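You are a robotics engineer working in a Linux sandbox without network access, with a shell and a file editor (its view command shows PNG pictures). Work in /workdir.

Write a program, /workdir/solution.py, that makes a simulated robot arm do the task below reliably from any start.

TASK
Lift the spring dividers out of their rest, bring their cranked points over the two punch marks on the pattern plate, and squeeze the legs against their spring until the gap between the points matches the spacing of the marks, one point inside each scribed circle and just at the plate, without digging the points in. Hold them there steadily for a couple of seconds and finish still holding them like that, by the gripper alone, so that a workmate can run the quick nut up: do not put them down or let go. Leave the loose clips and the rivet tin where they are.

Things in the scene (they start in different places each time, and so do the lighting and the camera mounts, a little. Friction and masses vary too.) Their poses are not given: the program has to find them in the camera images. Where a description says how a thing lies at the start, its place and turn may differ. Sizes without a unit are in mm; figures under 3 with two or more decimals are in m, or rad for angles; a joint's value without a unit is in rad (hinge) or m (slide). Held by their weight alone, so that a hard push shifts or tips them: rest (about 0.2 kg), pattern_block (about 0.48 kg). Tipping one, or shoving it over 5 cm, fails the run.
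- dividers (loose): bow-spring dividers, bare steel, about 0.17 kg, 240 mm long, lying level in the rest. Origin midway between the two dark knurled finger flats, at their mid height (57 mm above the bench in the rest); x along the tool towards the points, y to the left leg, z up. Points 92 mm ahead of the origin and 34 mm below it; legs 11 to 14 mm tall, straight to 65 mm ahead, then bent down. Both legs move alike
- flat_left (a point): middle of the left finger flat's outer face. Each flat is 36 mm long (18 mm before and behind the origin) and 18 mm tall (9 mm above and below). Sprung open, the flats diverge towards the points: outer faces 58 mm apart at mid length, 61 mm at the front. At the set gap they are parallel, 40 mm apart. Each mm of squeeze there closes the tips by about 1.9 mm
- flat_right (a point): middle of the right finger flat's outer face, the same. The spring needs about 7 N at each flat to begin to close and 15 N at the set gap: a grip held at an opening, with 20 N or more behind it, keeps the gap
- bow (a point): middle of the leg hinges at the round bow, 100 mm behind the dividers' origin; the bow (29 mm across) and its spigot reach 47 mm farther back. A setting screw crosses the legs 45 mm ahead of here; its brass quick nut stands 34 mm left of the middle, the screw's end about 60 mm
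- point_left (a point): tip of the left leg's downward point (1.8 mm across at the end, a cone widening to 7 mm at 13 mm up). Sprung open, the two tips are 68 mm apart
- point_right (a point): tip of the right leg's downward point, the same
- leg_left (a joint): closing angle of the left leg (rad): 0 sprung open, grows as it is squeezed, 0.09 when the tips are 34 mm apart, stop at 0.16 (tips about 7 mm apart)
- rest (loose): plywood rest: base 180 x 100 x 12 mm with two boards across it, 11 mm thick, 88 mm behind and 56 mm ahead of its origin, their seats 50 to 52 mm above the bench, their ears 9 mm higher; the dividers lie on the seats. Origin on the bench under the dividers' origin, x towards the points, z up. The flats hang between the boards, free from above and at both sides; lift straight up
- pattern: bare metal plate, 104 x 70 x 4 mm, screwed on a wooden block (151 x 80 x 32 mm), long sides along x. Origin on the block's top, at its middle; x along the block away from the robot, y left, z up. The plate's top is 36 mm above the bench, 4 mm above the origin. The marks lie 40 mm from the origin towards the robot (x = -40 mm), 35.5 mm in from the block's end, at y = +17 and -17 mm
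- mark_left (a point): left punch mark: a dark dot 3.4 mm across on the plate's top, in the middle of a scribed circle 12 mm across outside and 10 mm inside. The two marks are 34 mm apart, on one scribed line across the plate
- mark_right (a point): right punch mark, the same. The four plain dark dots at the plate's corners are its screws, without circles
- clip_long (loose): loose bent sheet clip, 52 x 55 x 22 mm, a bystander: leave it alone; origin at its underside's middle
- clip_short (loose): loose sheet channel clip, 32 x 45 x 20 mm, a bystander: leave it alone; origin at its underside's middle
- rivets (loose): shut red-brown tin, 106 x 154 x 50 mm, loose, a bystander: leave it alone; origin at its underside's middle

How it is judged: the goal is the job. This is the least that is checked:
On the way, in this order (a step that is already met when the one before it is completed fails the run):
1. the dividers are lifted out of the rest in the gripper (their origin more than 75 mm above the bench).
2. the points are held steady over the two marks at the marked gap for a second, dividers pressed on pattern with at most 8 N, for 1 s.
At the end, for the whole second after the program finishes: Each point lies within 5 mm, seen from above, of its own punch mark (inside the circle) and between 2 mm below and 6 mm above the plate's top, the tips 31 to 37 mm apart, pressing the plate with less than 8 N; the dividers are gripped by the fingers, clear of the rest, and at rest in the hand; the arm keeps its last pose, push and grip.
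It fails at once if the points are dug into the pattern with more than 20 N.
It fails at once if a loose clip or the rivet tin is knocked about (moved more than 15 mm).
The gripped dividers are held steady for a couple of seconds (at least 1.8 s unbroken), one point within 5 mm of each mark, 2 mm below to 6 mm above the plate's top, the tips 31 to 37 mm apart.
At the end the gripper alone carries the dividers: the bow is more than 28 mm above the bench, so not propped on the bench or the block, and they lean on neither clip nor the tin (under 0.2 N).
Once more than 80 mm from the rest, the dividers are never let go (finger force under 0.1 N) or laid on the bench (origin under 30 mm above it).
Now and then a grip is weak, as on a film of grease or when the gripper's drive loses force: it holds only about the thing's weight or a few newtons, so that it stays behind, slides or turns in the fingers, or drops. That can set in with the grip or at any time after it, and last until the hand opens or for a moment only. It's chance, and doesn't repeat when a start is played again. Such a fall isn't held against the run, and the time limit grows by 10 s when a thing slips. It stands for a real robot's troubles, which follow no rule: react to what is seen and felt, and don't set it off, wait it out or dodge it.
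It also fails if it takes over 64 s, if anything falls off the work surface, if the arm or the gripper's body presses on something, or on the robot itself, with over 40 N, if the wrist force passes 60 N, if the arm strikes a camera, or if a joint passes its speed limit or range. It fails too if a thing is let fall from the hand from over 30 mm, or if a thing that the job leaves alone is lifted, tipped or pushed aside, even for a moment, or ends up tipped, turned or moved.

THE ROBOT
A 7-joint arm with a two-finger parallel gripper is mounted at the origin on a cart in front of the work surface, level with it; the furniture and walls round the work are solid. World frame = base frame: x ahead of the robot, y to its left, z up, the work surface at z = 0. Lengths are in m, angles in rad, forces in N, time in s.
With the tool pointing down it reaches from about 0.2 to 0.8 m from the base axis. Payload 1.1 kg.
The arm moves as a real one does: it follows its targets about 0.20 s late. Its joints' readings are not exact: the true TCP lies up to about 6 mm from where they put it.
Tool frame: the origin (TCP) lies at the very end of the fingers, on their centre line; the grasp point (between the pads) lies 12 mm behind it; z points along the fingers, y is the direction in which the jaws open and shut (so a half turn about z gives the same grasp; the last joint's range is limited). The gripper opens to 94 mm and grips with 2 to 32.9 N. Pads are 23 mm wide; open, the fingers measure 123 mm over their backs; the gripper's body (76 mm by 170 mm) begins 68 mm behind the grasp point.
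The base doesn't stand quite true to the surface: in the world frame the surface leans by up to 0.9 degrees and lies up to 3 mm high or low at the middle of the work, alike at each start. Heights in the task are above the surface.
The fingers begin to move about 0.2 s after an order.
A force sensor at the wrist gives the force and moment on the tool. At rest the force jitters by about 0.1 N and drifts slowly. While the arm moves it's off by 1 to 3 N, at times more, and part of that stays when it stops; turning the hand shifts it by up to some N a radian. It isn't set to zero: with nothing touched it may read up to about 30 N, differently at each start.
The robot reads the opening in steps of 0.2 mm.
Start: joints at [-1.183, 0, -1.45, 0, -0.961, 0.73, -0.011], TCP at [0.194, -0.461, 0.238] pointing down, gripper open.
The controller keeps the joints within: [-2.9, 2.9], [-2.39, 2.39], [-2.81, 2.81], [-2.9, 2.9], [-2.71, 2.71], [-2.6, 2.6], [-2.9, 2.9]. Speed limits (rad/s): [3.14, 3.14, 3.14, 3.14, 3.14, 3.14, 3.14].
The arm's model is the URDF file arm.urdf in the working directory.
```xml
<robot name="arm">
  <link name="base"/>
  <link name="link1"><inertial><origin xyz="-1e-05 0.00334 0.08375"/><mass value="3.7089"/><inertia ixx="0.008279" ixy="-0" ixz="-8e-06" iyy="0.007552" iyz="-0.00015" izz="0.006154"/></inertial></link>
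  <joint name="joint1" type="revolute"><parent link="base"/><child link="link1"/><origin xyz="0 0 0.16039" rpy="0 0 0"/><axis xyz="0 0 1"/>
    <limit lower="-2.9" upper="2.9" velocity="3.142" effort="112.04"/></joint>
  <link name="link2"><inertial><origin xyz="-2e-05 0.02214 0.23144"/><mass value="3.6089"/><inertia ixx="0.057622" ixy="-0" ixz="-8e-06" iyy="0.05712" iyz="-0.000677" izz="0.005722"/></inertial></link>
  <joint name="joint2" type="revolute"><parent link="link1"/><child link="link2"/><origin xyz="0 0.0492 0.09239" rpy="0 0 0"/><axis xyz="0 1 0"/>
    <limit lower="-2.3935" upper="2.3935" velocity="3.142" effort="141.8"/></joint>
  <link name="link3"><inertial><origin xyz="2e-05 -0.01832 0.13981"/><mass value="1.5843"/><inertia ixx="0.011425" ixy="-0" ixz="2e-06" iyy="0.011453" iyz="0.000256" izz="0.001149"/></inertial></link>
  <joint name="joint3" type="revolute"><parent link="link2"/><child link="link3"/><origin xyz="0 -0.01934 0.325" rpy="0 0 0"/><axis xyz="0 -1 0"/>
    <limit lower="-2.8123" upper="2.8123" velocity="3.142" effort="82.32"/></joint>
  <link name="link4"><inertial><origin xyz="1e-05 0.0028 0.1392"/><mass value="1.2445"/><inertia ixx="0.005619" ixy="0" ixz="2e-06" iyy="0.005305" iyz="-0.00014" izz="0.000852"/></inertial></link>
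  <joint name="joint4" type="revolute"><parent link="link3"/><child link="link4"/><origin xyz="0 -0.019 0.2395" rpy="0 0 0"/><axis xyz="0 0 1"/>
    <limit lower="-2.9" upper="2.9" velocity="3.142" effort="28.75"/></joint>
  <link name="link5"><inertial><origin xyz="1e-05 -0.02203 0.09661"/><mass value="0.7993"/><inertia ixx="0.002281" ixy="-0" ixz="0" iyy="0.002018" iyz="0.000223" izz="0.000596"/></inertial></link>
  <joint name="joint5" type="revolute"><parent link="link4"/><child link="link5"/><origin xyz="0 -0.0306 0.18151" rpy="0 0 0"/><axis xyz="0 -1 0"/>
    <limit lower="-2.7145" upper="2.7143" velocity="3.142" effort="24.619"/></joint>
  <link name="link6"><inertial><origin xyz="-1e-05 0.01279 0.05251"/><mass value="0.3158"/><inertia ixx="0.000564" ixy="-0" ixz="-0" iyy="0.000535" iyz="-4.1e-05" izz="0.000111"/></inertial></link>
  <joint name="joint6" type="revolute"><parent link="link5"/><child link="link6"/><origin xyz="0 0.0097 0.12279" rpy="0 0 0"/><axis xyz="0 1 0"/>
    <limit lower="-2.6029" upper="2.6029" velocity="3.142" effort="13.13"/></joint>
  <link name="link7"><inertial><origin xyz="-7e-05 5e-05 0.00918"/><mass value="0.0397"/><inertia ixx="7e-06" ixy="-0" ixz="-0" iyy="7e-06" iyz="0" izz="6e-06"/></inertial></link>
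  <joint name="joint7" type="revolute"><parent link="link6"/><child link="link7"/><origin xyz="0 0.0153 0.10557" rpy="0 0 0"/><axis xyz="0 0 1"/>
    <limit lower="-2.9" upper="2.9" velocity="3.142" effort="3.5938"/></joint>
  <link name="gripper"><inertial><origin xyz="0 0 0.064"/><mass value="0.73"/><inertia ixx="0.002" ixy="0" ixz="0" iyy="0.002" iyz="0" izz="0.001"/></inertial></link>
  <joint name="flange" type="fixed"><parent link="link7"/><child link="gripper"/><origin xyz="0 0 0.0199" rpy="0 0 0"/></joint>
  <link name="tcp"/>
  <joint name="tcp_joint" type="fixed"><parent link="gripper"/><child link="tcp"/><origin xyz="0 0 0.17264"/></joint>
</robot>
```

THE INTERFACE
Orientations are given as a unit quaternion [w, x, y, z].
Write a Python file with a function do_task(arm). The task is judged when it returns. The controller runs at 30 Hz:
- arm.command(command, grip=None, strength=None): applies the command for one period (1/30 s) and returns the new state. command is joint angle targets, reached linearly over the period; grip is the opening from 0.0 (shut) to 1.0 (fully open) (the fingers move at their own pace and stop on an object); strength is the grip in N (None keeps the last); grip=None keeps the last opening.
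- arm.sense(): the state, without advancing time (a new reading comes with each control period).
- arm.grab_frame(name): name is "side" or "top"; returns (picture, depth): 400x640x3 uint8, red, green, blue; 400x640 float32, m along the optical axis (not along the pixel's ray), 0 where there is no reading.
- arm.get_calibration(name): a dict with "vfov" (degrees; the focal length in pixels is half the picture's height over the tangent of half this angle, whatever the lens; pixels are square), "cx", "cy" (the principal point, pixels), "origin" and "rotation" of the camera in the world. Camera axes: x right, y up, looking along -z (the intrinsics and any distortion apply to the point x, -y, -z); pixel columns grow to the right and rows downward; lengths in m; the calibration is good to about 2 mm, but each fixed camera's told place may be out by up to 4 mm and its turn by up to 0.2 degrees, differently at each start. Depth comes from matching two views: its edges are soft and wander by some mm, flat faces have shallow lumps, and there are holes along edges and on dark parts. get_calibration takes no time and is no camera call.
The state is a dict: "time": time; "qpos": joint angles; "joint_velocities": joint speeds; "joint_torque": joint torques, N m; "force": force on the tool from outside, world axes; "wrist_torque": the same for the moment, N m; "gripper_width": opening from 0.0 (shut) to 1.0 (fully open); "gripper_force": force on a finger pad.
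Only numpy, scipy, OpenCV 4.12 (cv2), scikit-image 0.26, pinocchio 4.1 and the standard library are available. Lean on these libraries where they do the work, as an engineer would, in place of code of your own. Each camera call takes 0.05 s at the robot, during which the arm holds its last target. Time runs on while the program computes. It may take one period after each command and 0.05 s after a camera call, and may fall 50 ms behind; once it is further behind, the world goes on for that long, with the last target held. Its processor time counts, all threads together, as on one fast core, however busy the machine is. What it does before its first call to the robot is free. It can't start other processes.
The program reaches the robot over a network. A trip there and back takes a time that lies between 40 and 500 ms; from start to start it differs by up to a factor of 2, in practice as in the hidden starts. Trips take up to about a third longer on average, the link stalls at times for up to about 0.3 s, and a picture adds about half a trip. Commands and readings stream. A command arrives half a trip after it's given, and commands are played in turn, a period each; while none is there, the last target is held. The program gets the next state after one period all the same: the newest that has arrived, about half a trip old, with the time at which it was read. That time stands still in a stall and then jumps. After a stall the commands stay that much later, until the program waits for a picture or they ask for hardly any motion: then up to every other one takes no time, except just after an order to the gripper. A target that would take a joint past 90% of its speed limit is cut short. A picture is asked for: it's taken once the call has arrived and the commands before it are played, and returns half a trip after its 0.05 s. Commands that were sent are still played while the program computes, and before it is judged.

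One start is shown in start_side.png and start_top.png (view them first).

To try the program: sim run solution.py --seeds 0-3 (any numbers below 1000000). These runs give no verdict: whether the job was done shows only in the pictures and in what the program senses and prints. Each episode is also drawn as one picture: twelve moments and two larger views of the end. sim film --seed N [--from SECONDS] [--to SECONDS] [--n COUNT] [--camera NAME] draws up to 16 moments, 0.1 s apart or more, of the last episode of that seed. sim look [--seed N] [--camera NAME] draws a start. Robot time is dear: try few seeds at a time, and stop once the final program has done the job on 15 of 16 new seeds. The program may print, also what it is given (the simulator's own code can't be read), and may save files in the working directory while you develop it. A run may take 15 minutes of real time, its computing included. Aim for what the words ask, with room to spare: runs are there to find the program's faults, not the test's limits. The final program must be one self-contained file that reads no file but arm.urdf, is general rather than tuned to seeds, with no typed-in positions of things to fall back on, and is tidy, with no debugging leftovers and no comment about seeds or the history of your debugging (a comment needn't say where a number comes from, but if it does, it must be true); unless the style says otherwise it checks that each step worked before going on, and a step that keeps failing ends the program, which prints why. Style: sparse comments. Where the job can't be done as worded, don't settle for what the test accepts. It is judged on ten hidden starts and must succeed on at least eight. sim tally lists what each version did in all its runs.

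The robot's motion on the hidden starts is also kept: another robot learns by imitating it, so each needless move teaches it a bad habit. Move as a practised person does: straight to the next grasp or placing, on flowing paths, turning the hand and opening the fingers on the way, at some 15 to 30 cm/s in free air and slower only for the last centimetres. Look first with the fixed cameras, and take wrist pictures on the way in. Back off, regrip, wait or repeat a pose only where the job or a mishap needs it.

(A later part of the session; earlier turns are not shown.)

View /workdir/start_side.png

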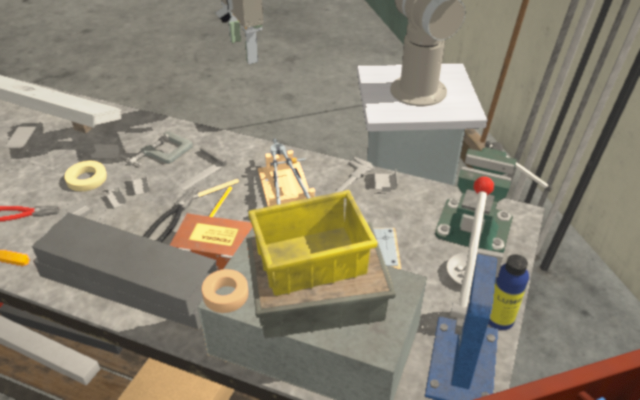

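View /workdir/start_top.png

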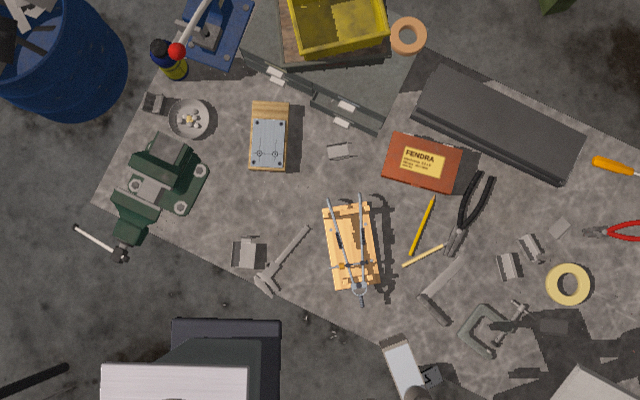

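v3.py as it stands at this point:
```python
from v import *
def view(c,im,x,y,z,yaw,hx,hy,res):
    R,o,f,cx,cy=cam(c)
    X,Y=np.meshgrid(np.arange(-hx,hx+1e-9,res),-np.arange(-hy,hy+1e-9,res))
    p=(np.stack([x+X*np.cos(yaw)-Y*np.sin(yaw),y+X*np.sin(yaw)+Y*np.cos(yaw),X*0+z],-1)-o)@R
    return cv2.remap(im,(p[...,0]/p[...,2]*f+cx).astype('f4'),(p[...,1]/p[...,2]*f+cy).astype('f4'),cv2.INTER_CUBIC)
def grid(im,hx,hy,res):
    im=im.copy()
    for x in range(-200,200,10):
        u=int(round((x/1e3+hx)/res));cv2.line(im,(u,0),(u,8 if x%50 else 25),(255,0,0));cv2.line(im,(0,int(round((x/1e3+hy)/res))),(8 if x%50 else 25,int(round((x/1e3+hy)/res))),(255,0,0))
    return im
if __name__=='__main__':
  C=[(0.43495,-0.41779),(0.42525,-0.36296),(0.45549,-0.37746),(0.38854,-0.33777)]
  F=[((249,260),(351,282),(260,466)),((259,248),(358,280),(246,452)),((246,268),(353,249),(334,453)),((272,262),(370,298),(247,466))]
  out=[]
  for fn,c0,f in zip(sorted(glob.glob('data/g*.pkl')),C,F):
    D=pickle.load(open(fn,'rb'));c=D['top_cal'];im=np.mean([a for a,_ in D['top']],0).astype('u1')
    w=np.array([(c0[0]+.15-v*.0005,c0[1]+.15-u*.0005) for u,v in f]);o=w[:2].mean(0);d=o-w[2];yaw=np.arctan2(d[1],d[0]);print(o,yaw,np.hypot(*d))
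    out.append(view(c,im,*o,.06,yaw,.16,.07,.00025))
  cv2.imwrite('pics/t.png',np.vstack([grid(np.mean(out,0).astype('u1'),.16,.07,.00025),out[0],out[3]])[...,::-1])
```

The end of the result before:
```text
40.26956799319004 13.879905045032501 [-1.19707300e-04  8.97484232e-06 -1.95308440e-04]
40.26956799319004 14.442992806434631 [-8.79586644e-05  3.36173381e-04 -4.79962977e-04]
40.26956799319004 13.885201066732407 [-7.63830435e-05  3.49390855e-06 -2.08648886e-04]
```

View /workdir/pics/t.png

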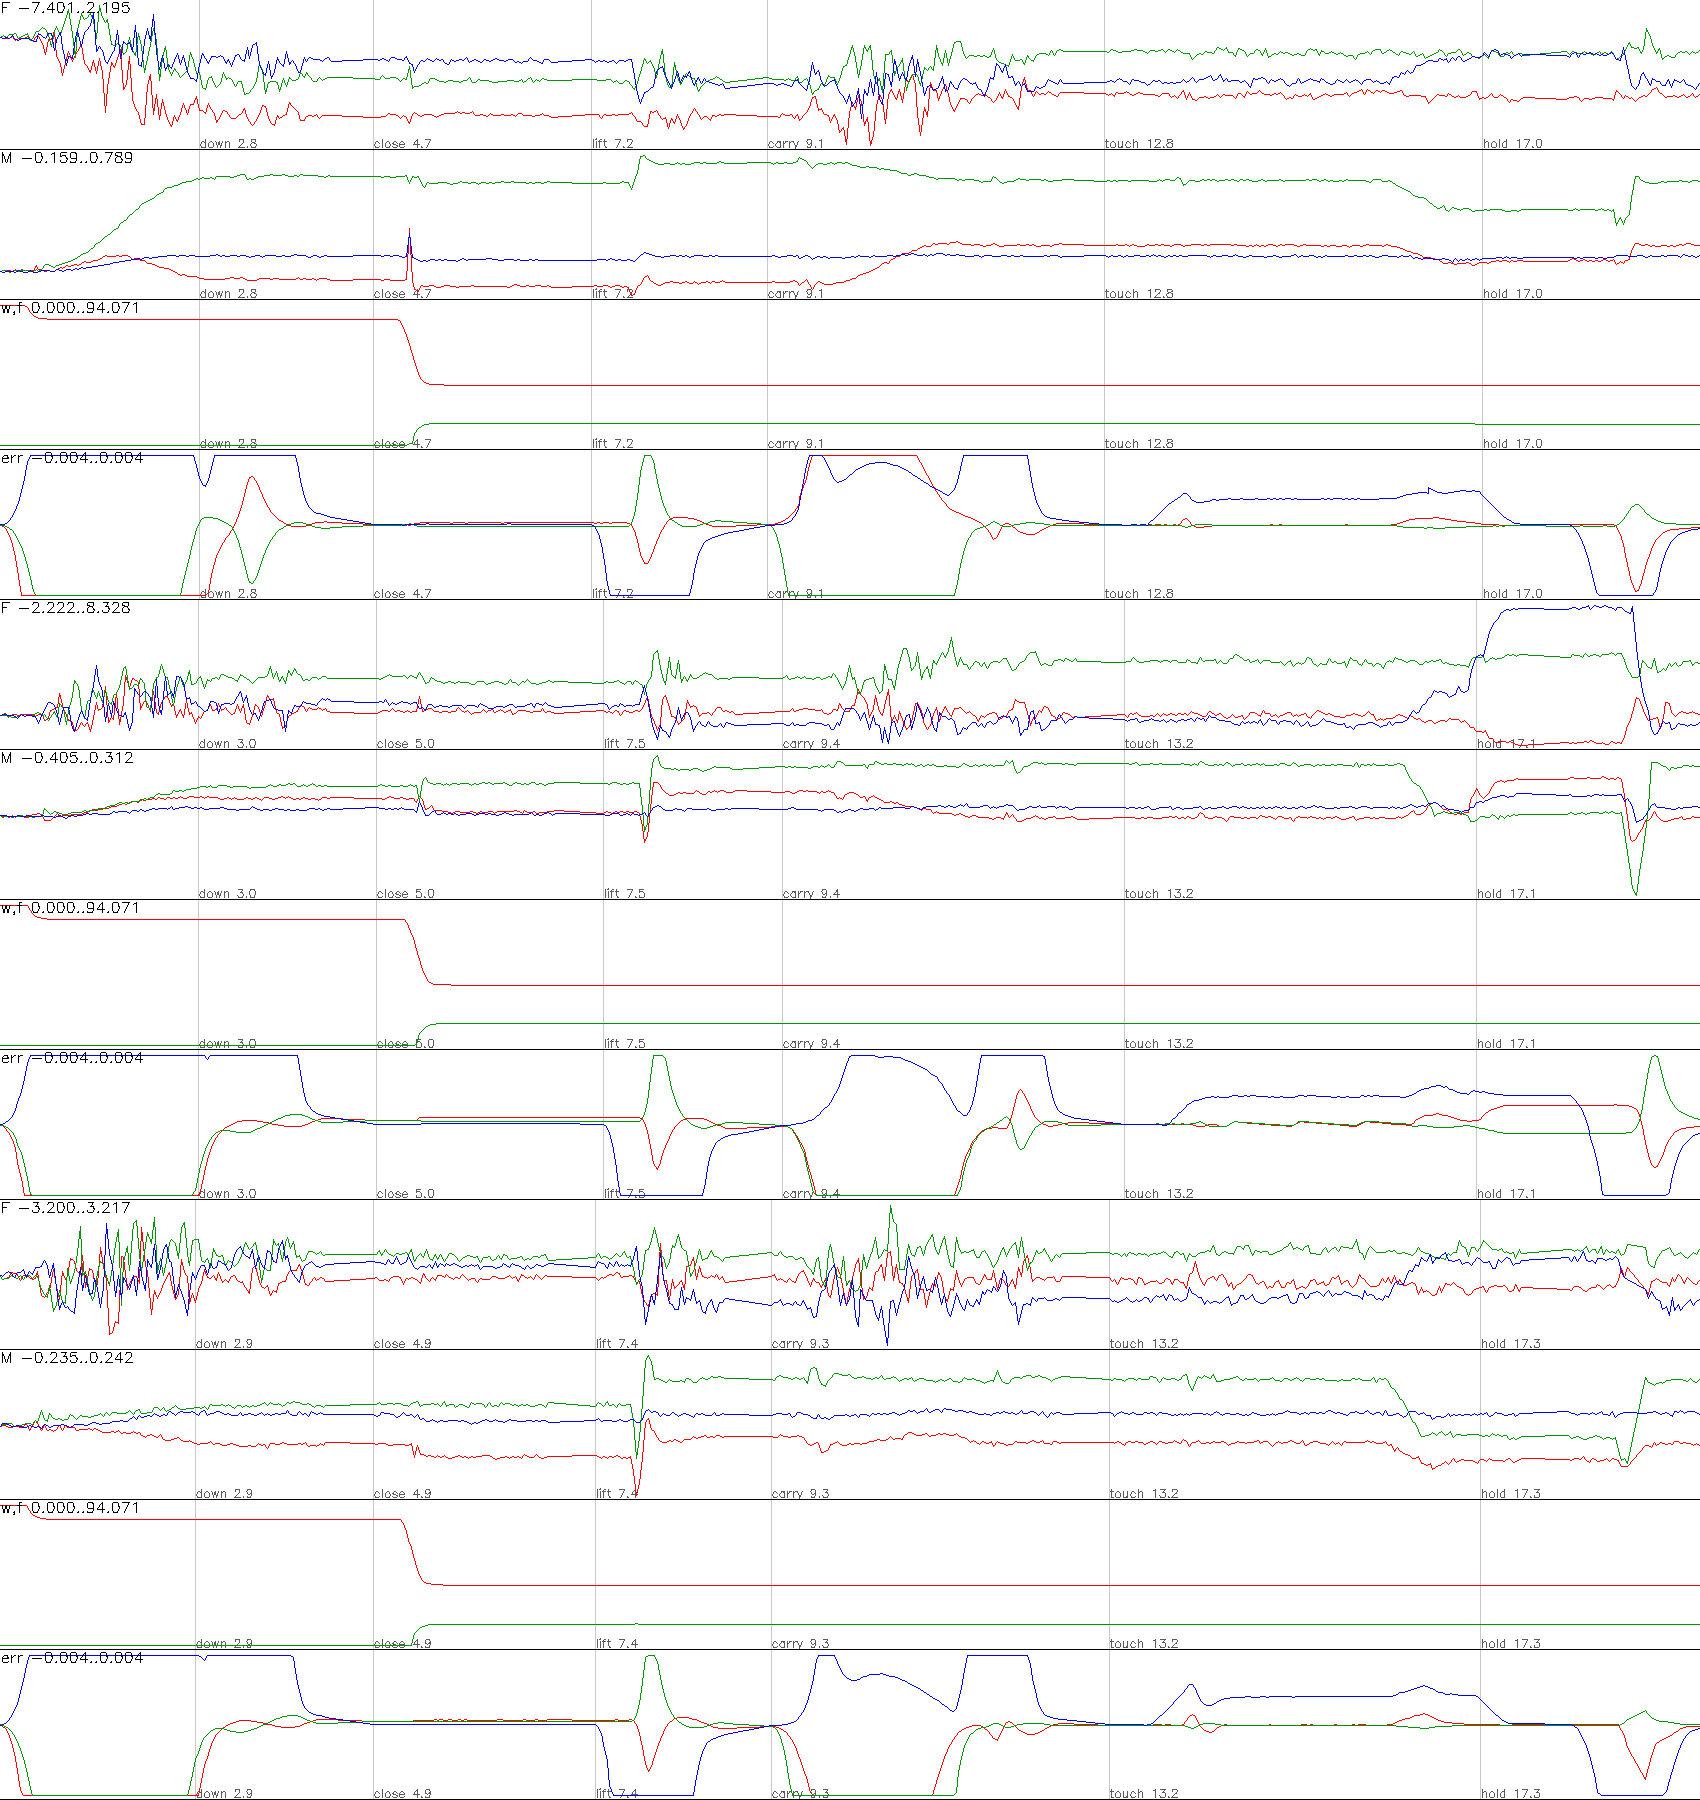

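```bash
cd /workdir; cat > t2.py <<'E'
from v3 import *
rows=[]
for fn in sorted(glob.glob('data/e*.pkl')):
    D=pickle.load(open(fn,'rb'));L=D['log'];tg=np.array([s['tag'] for s in L]);W=np.array([np.r_[s['force'],s['wrist_torque']] for s in L])
    def last(t,n=12):return W[tg==t][-n:].mean(0)
    R=D['dv'][:3,:3];d=last('lift')-last('down');print('weight',(d[:3]@R).round(2),(d[3:]@R).round(3))
    R=D['pl'][:3,:3];d=W[tg=='hold'][:12].mean(0)-W[tg=='touch'][40:70].mean(0);print('touch',(d[:3]@R).round(2),(d[3:]@R).round(3))
    print(((W[tg=='touch'][80:]-W[tg=='touch'][40:70].mean(0))[:,3:]@R)[:,1].round(2))
    pl=D['pl'];yaw=np.arctan2(pl[1,0],pl[0,0]);r=[]
    V=lambda im:np.rot90(view(D['cal'][0],im,*(pl[:3,3]-.02*pl[:3,0]),yaw,.05,.035,.0002))
    B=D['pics'][0][2][0].astype('f4')
    for k in(4,5):
        I=D['pics'][k][2][0].astype('f4');r+=[V(I),V(I/B*160)]
    rows.append(np.hstack(r).clip(0,255).astype('u1'))
cv2.imwrite('pics/t.png',np.vstack(rows)[...,::-1])
E
python3 t2.py
```

View /workdir/pics/t.png

```text
weight [ 0.04 -0.28 -1.48] [-0.007  0.09   0.   ]
touch [-0.16 -0.15  1.85] [-0.046 -0.225 -0.012]
[ 0.   -0.    0.   -0.   -0.   -0.   -0.   -0.01 -0.01  0.    0.    0.01
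 -0.01 -0.   -0.   -0.02 -0.03 -0.04 -0.05 -0.07 -0.08 -0.09 -0.11 -0.12
 -0.13 -0.13 -0.14 -0.16 -0.16 -0.16 -0.21 -0.21 -0.2  -0.23 -0.23 -0.21
 -0.22 -0.23 -0.23 -0.22 -0.22 -0.22 -0.24 -0.23 -0.23]
weight [-0.19 -0.   -1.68] [-0.     0.095  0.002]
touch [-1.72  0.66  6.97] [ 0.107 -0.29   0.049]
[-0.    0.   -0.    0.   -0.   -0.   -0.01  0.   -0.   -0.    0.    0.
  0.   -0.   -0.05 -0.07 -0.1  -0.1  -0.11 -0.13 -0.16 -0.2  -0.23 -0.27
 -0.26 -0.26 -0.24 -0.25 -0.25 -0.25 -0.24 -0.24 -0.25 -0.25 -0.27 -0.3
 -0.31]
weight [ 0.15 -0.17 -1.62] [-0.001  0.092 -0.003]
touch [-0.21  0.01  1.67] [-0.008 -0.203 -0.002]
[-0.   -0.    0.   -0.    0.   -0.01 -0.   -0.   -0.    0.   -0.01  0.
 -0.    0.   -0.01 -0.03 -0.04 -0.05 -0.07 -0.08 -0.1  -0.13 -0.15 -0.16
 -0.18 -0.21 -0.21 -0.21 -0.2  -0.2  -0.21 -0.19 -0.19 -0.2  -0.2  -0.19
 -0.21 -0.2  -0.2  -0.2  -0.2  -0.2  -0.2  -0.2  -0.2 ]
/workdir/t2.py:13: RuntimeWarning: divide by zero encountered in divide
  I=D['pics'][k][2][0].astype('f4');r+=[V(I),V(I/B*160)]
/workdir/t2.py:13: RuntimeWarning: invalid value encountered in divide
  I=D['pics'][k][2][0].astype('f4');r+=[V(I),V(I/B*160)]
```

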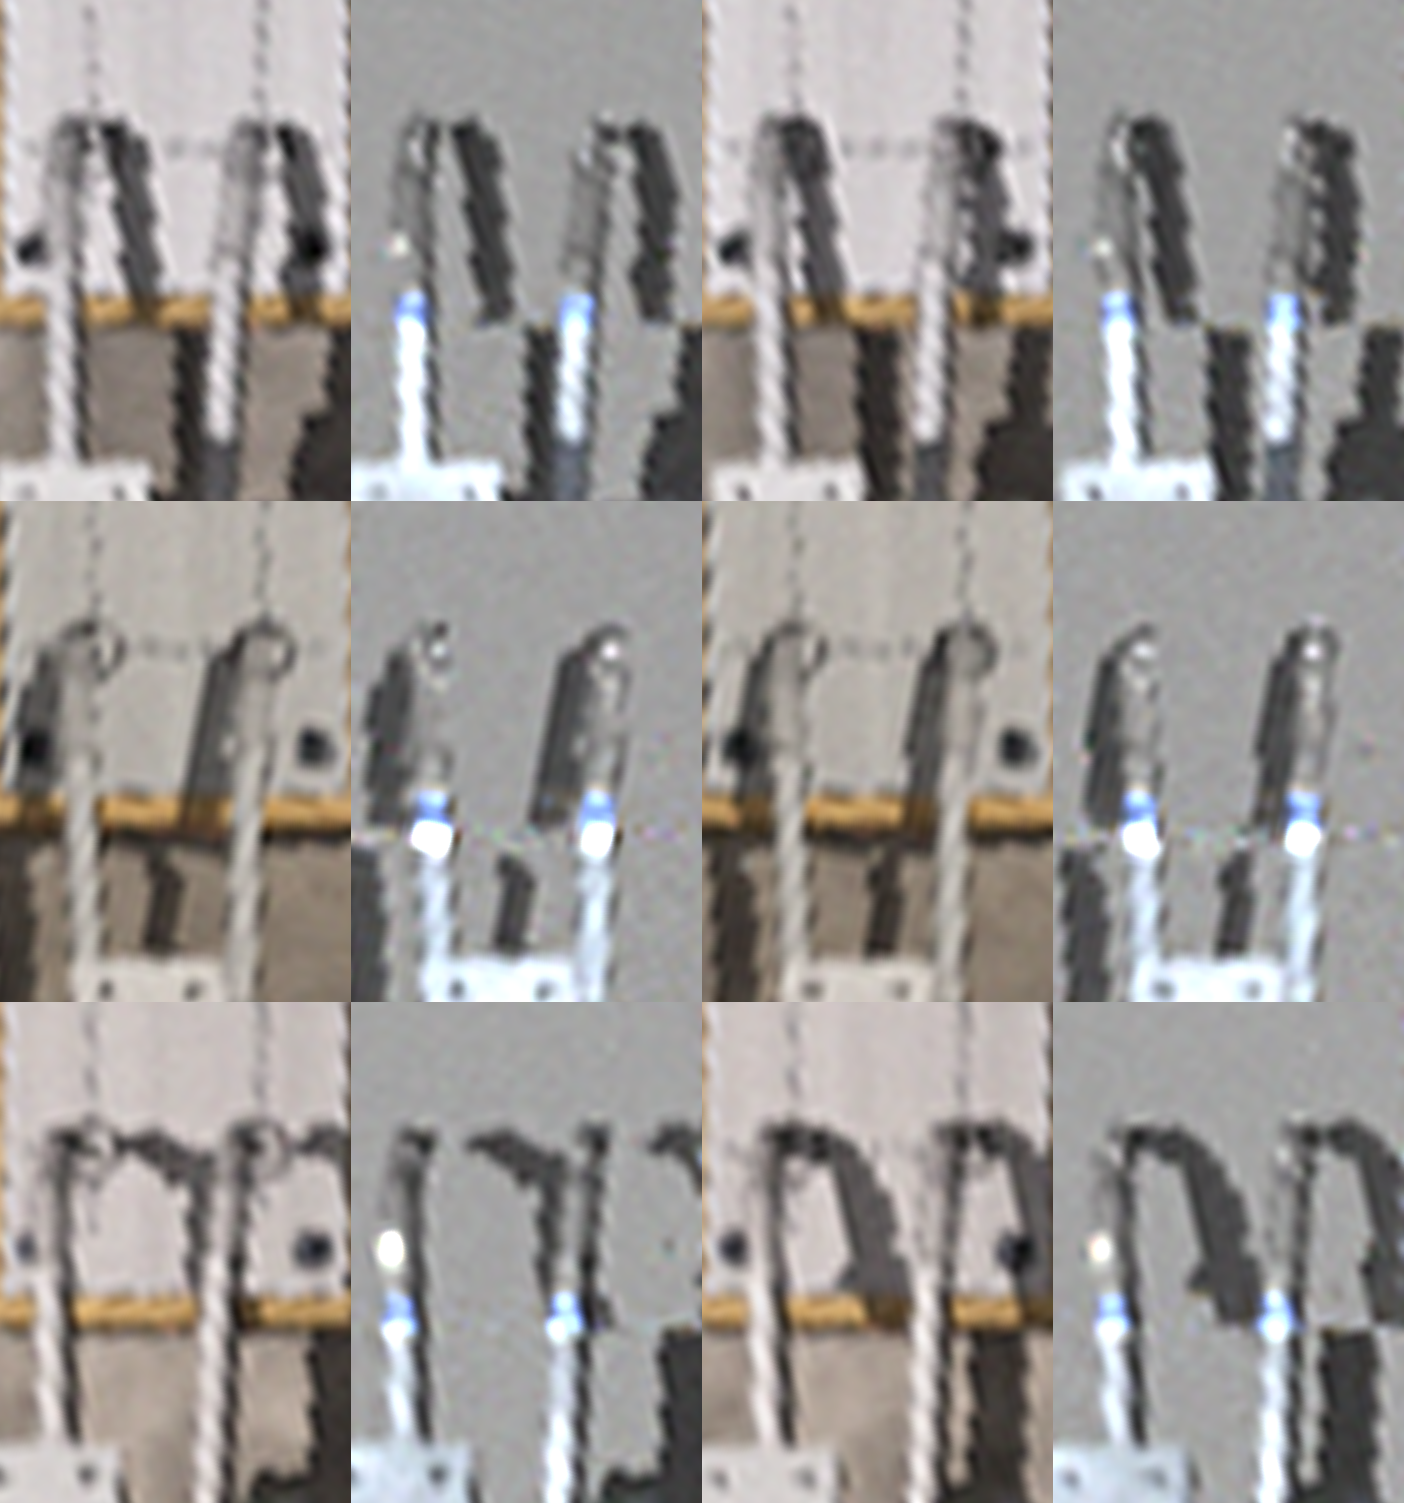

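```bash
cd /workdir; for s in $(seq 4 19); do sim look --seed $s --camera top; done | tail -2; ls pics
```

```text
picture: /workdir/pics/look_15.png
picture: /workdir/pics/look_16.png
film_7_0.png
film_7_1.png
film_7_2.png
look_1.png
look_10.png
look_11.png
look_12.png
look_13.png
look_14.png
look_15.png
look_16.png
look_2.png
look_3.png
look_4.png
look_5.png
look_6.png
look_7.png
look_8.png
look_9.png
s.png
t.png
```

```bash
cd /workdir; python3 -c "
import cv2,numpy as np
I=[cv2.imread(f'pics/look_{i}.png') for i in range(1,17)];print(I[0].shape)
I=[cv2.resize(cv2.resize(a,(640,400))[60:330,190:460],None,fx=1.7,fy=1.7,interpolation=cv2.INTER_CUBIC) for a in I]
cv2.imwrite('pics/t.png',np.vstack([np.hstack(I[i:i+4]) for i in range(0,16,4)]))"
```

View /workdir/pics/t.png

```text
(400, 640, 3)
```

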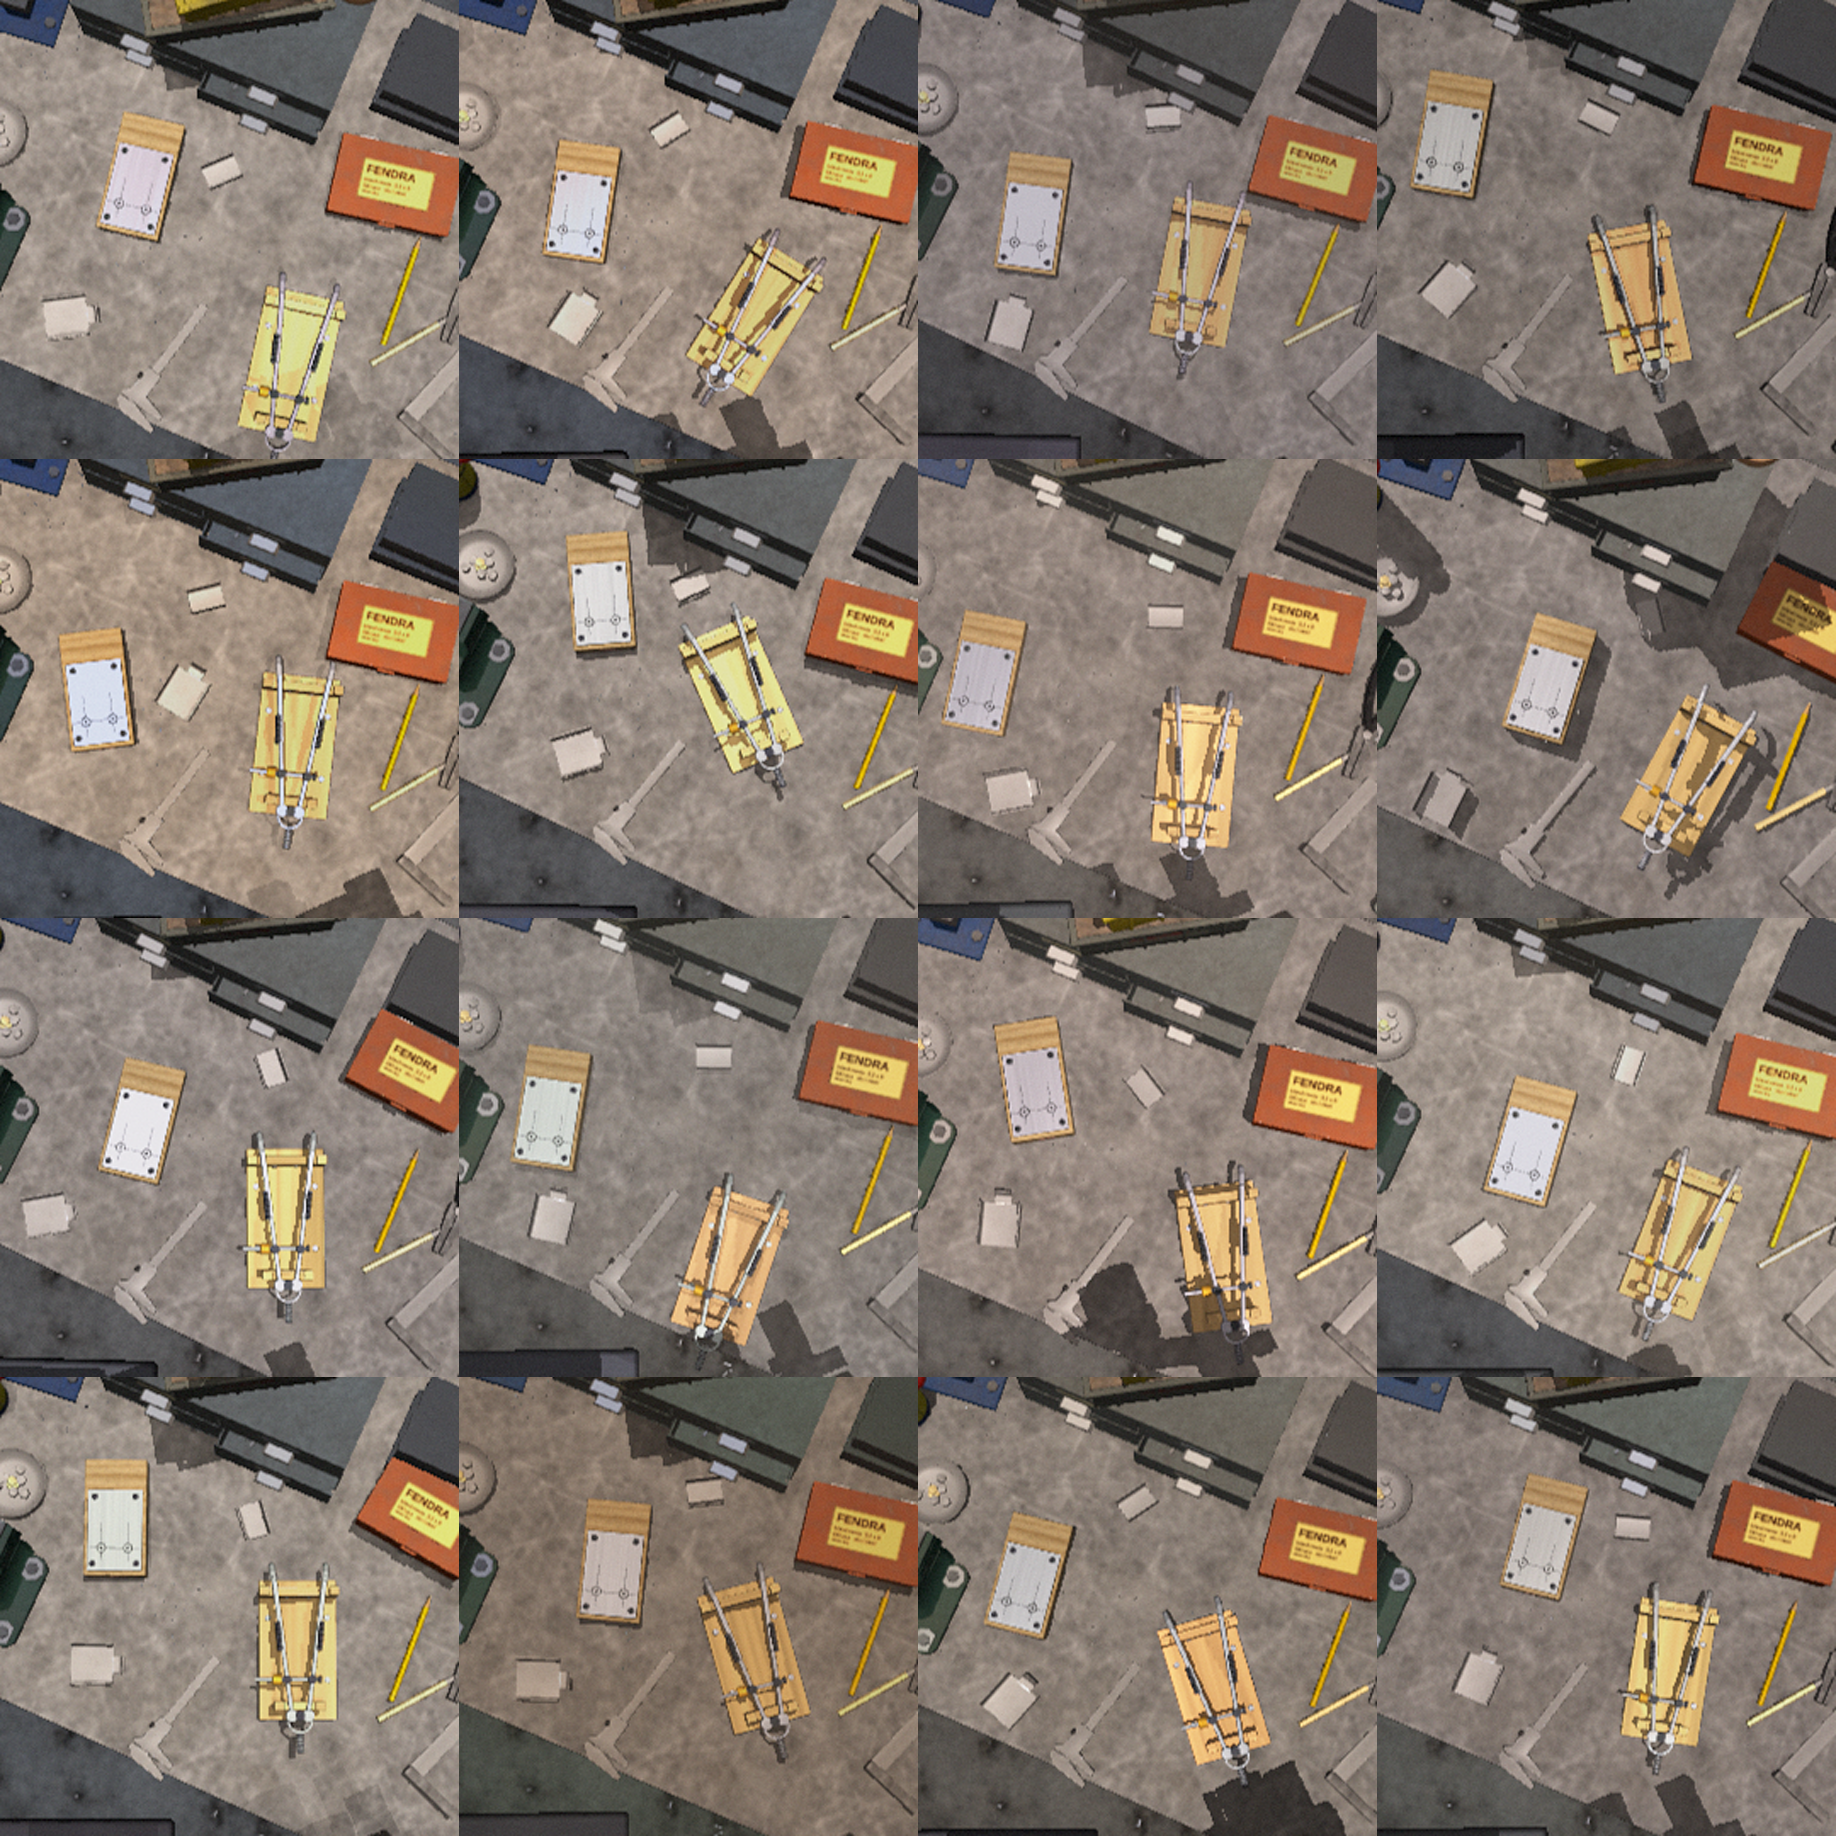

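```bash
cd /workdir; cat > t3.py <<'E'
from v3 import *
rows=[]
for fn in sorted(glob.glob('data/e*.pkl')):
    D=pickle.load(open(fn,'rb'));r=[]
    for k in(0,3,4,5,6):
        n,T,top,side,s=D['pics'][k]
        if k==0:T=D['dv'];yaw=np.arctan2(T[1,0],T[0,0]);o=T[:3,3]
        else: yaw=np.arctan2(T[1,2],T[0,2]);o=T[:3,3]-.012*T[:3,2]
        z=cloud(D['cal'][0],top[1])[...,2]-D['plane']@[o[0],o[1],1];z[top[1]==0]=-1
        h=cv2.applyColorMap(np.clip((z)/.13*255,0,255).astype('u1'),cv2.COLORMAP_JET);h[top[1]==0]=0
        r.append(np.rot90(view(D['cal'][0],h,*o,yaw,.14,.08,.0005)))
    rows.append(np.hstack(r))
cv2.imwrite('pics/t.png',np.vstack(rows))
E
python3 t3.py
```

View /workdir/pics/t.png

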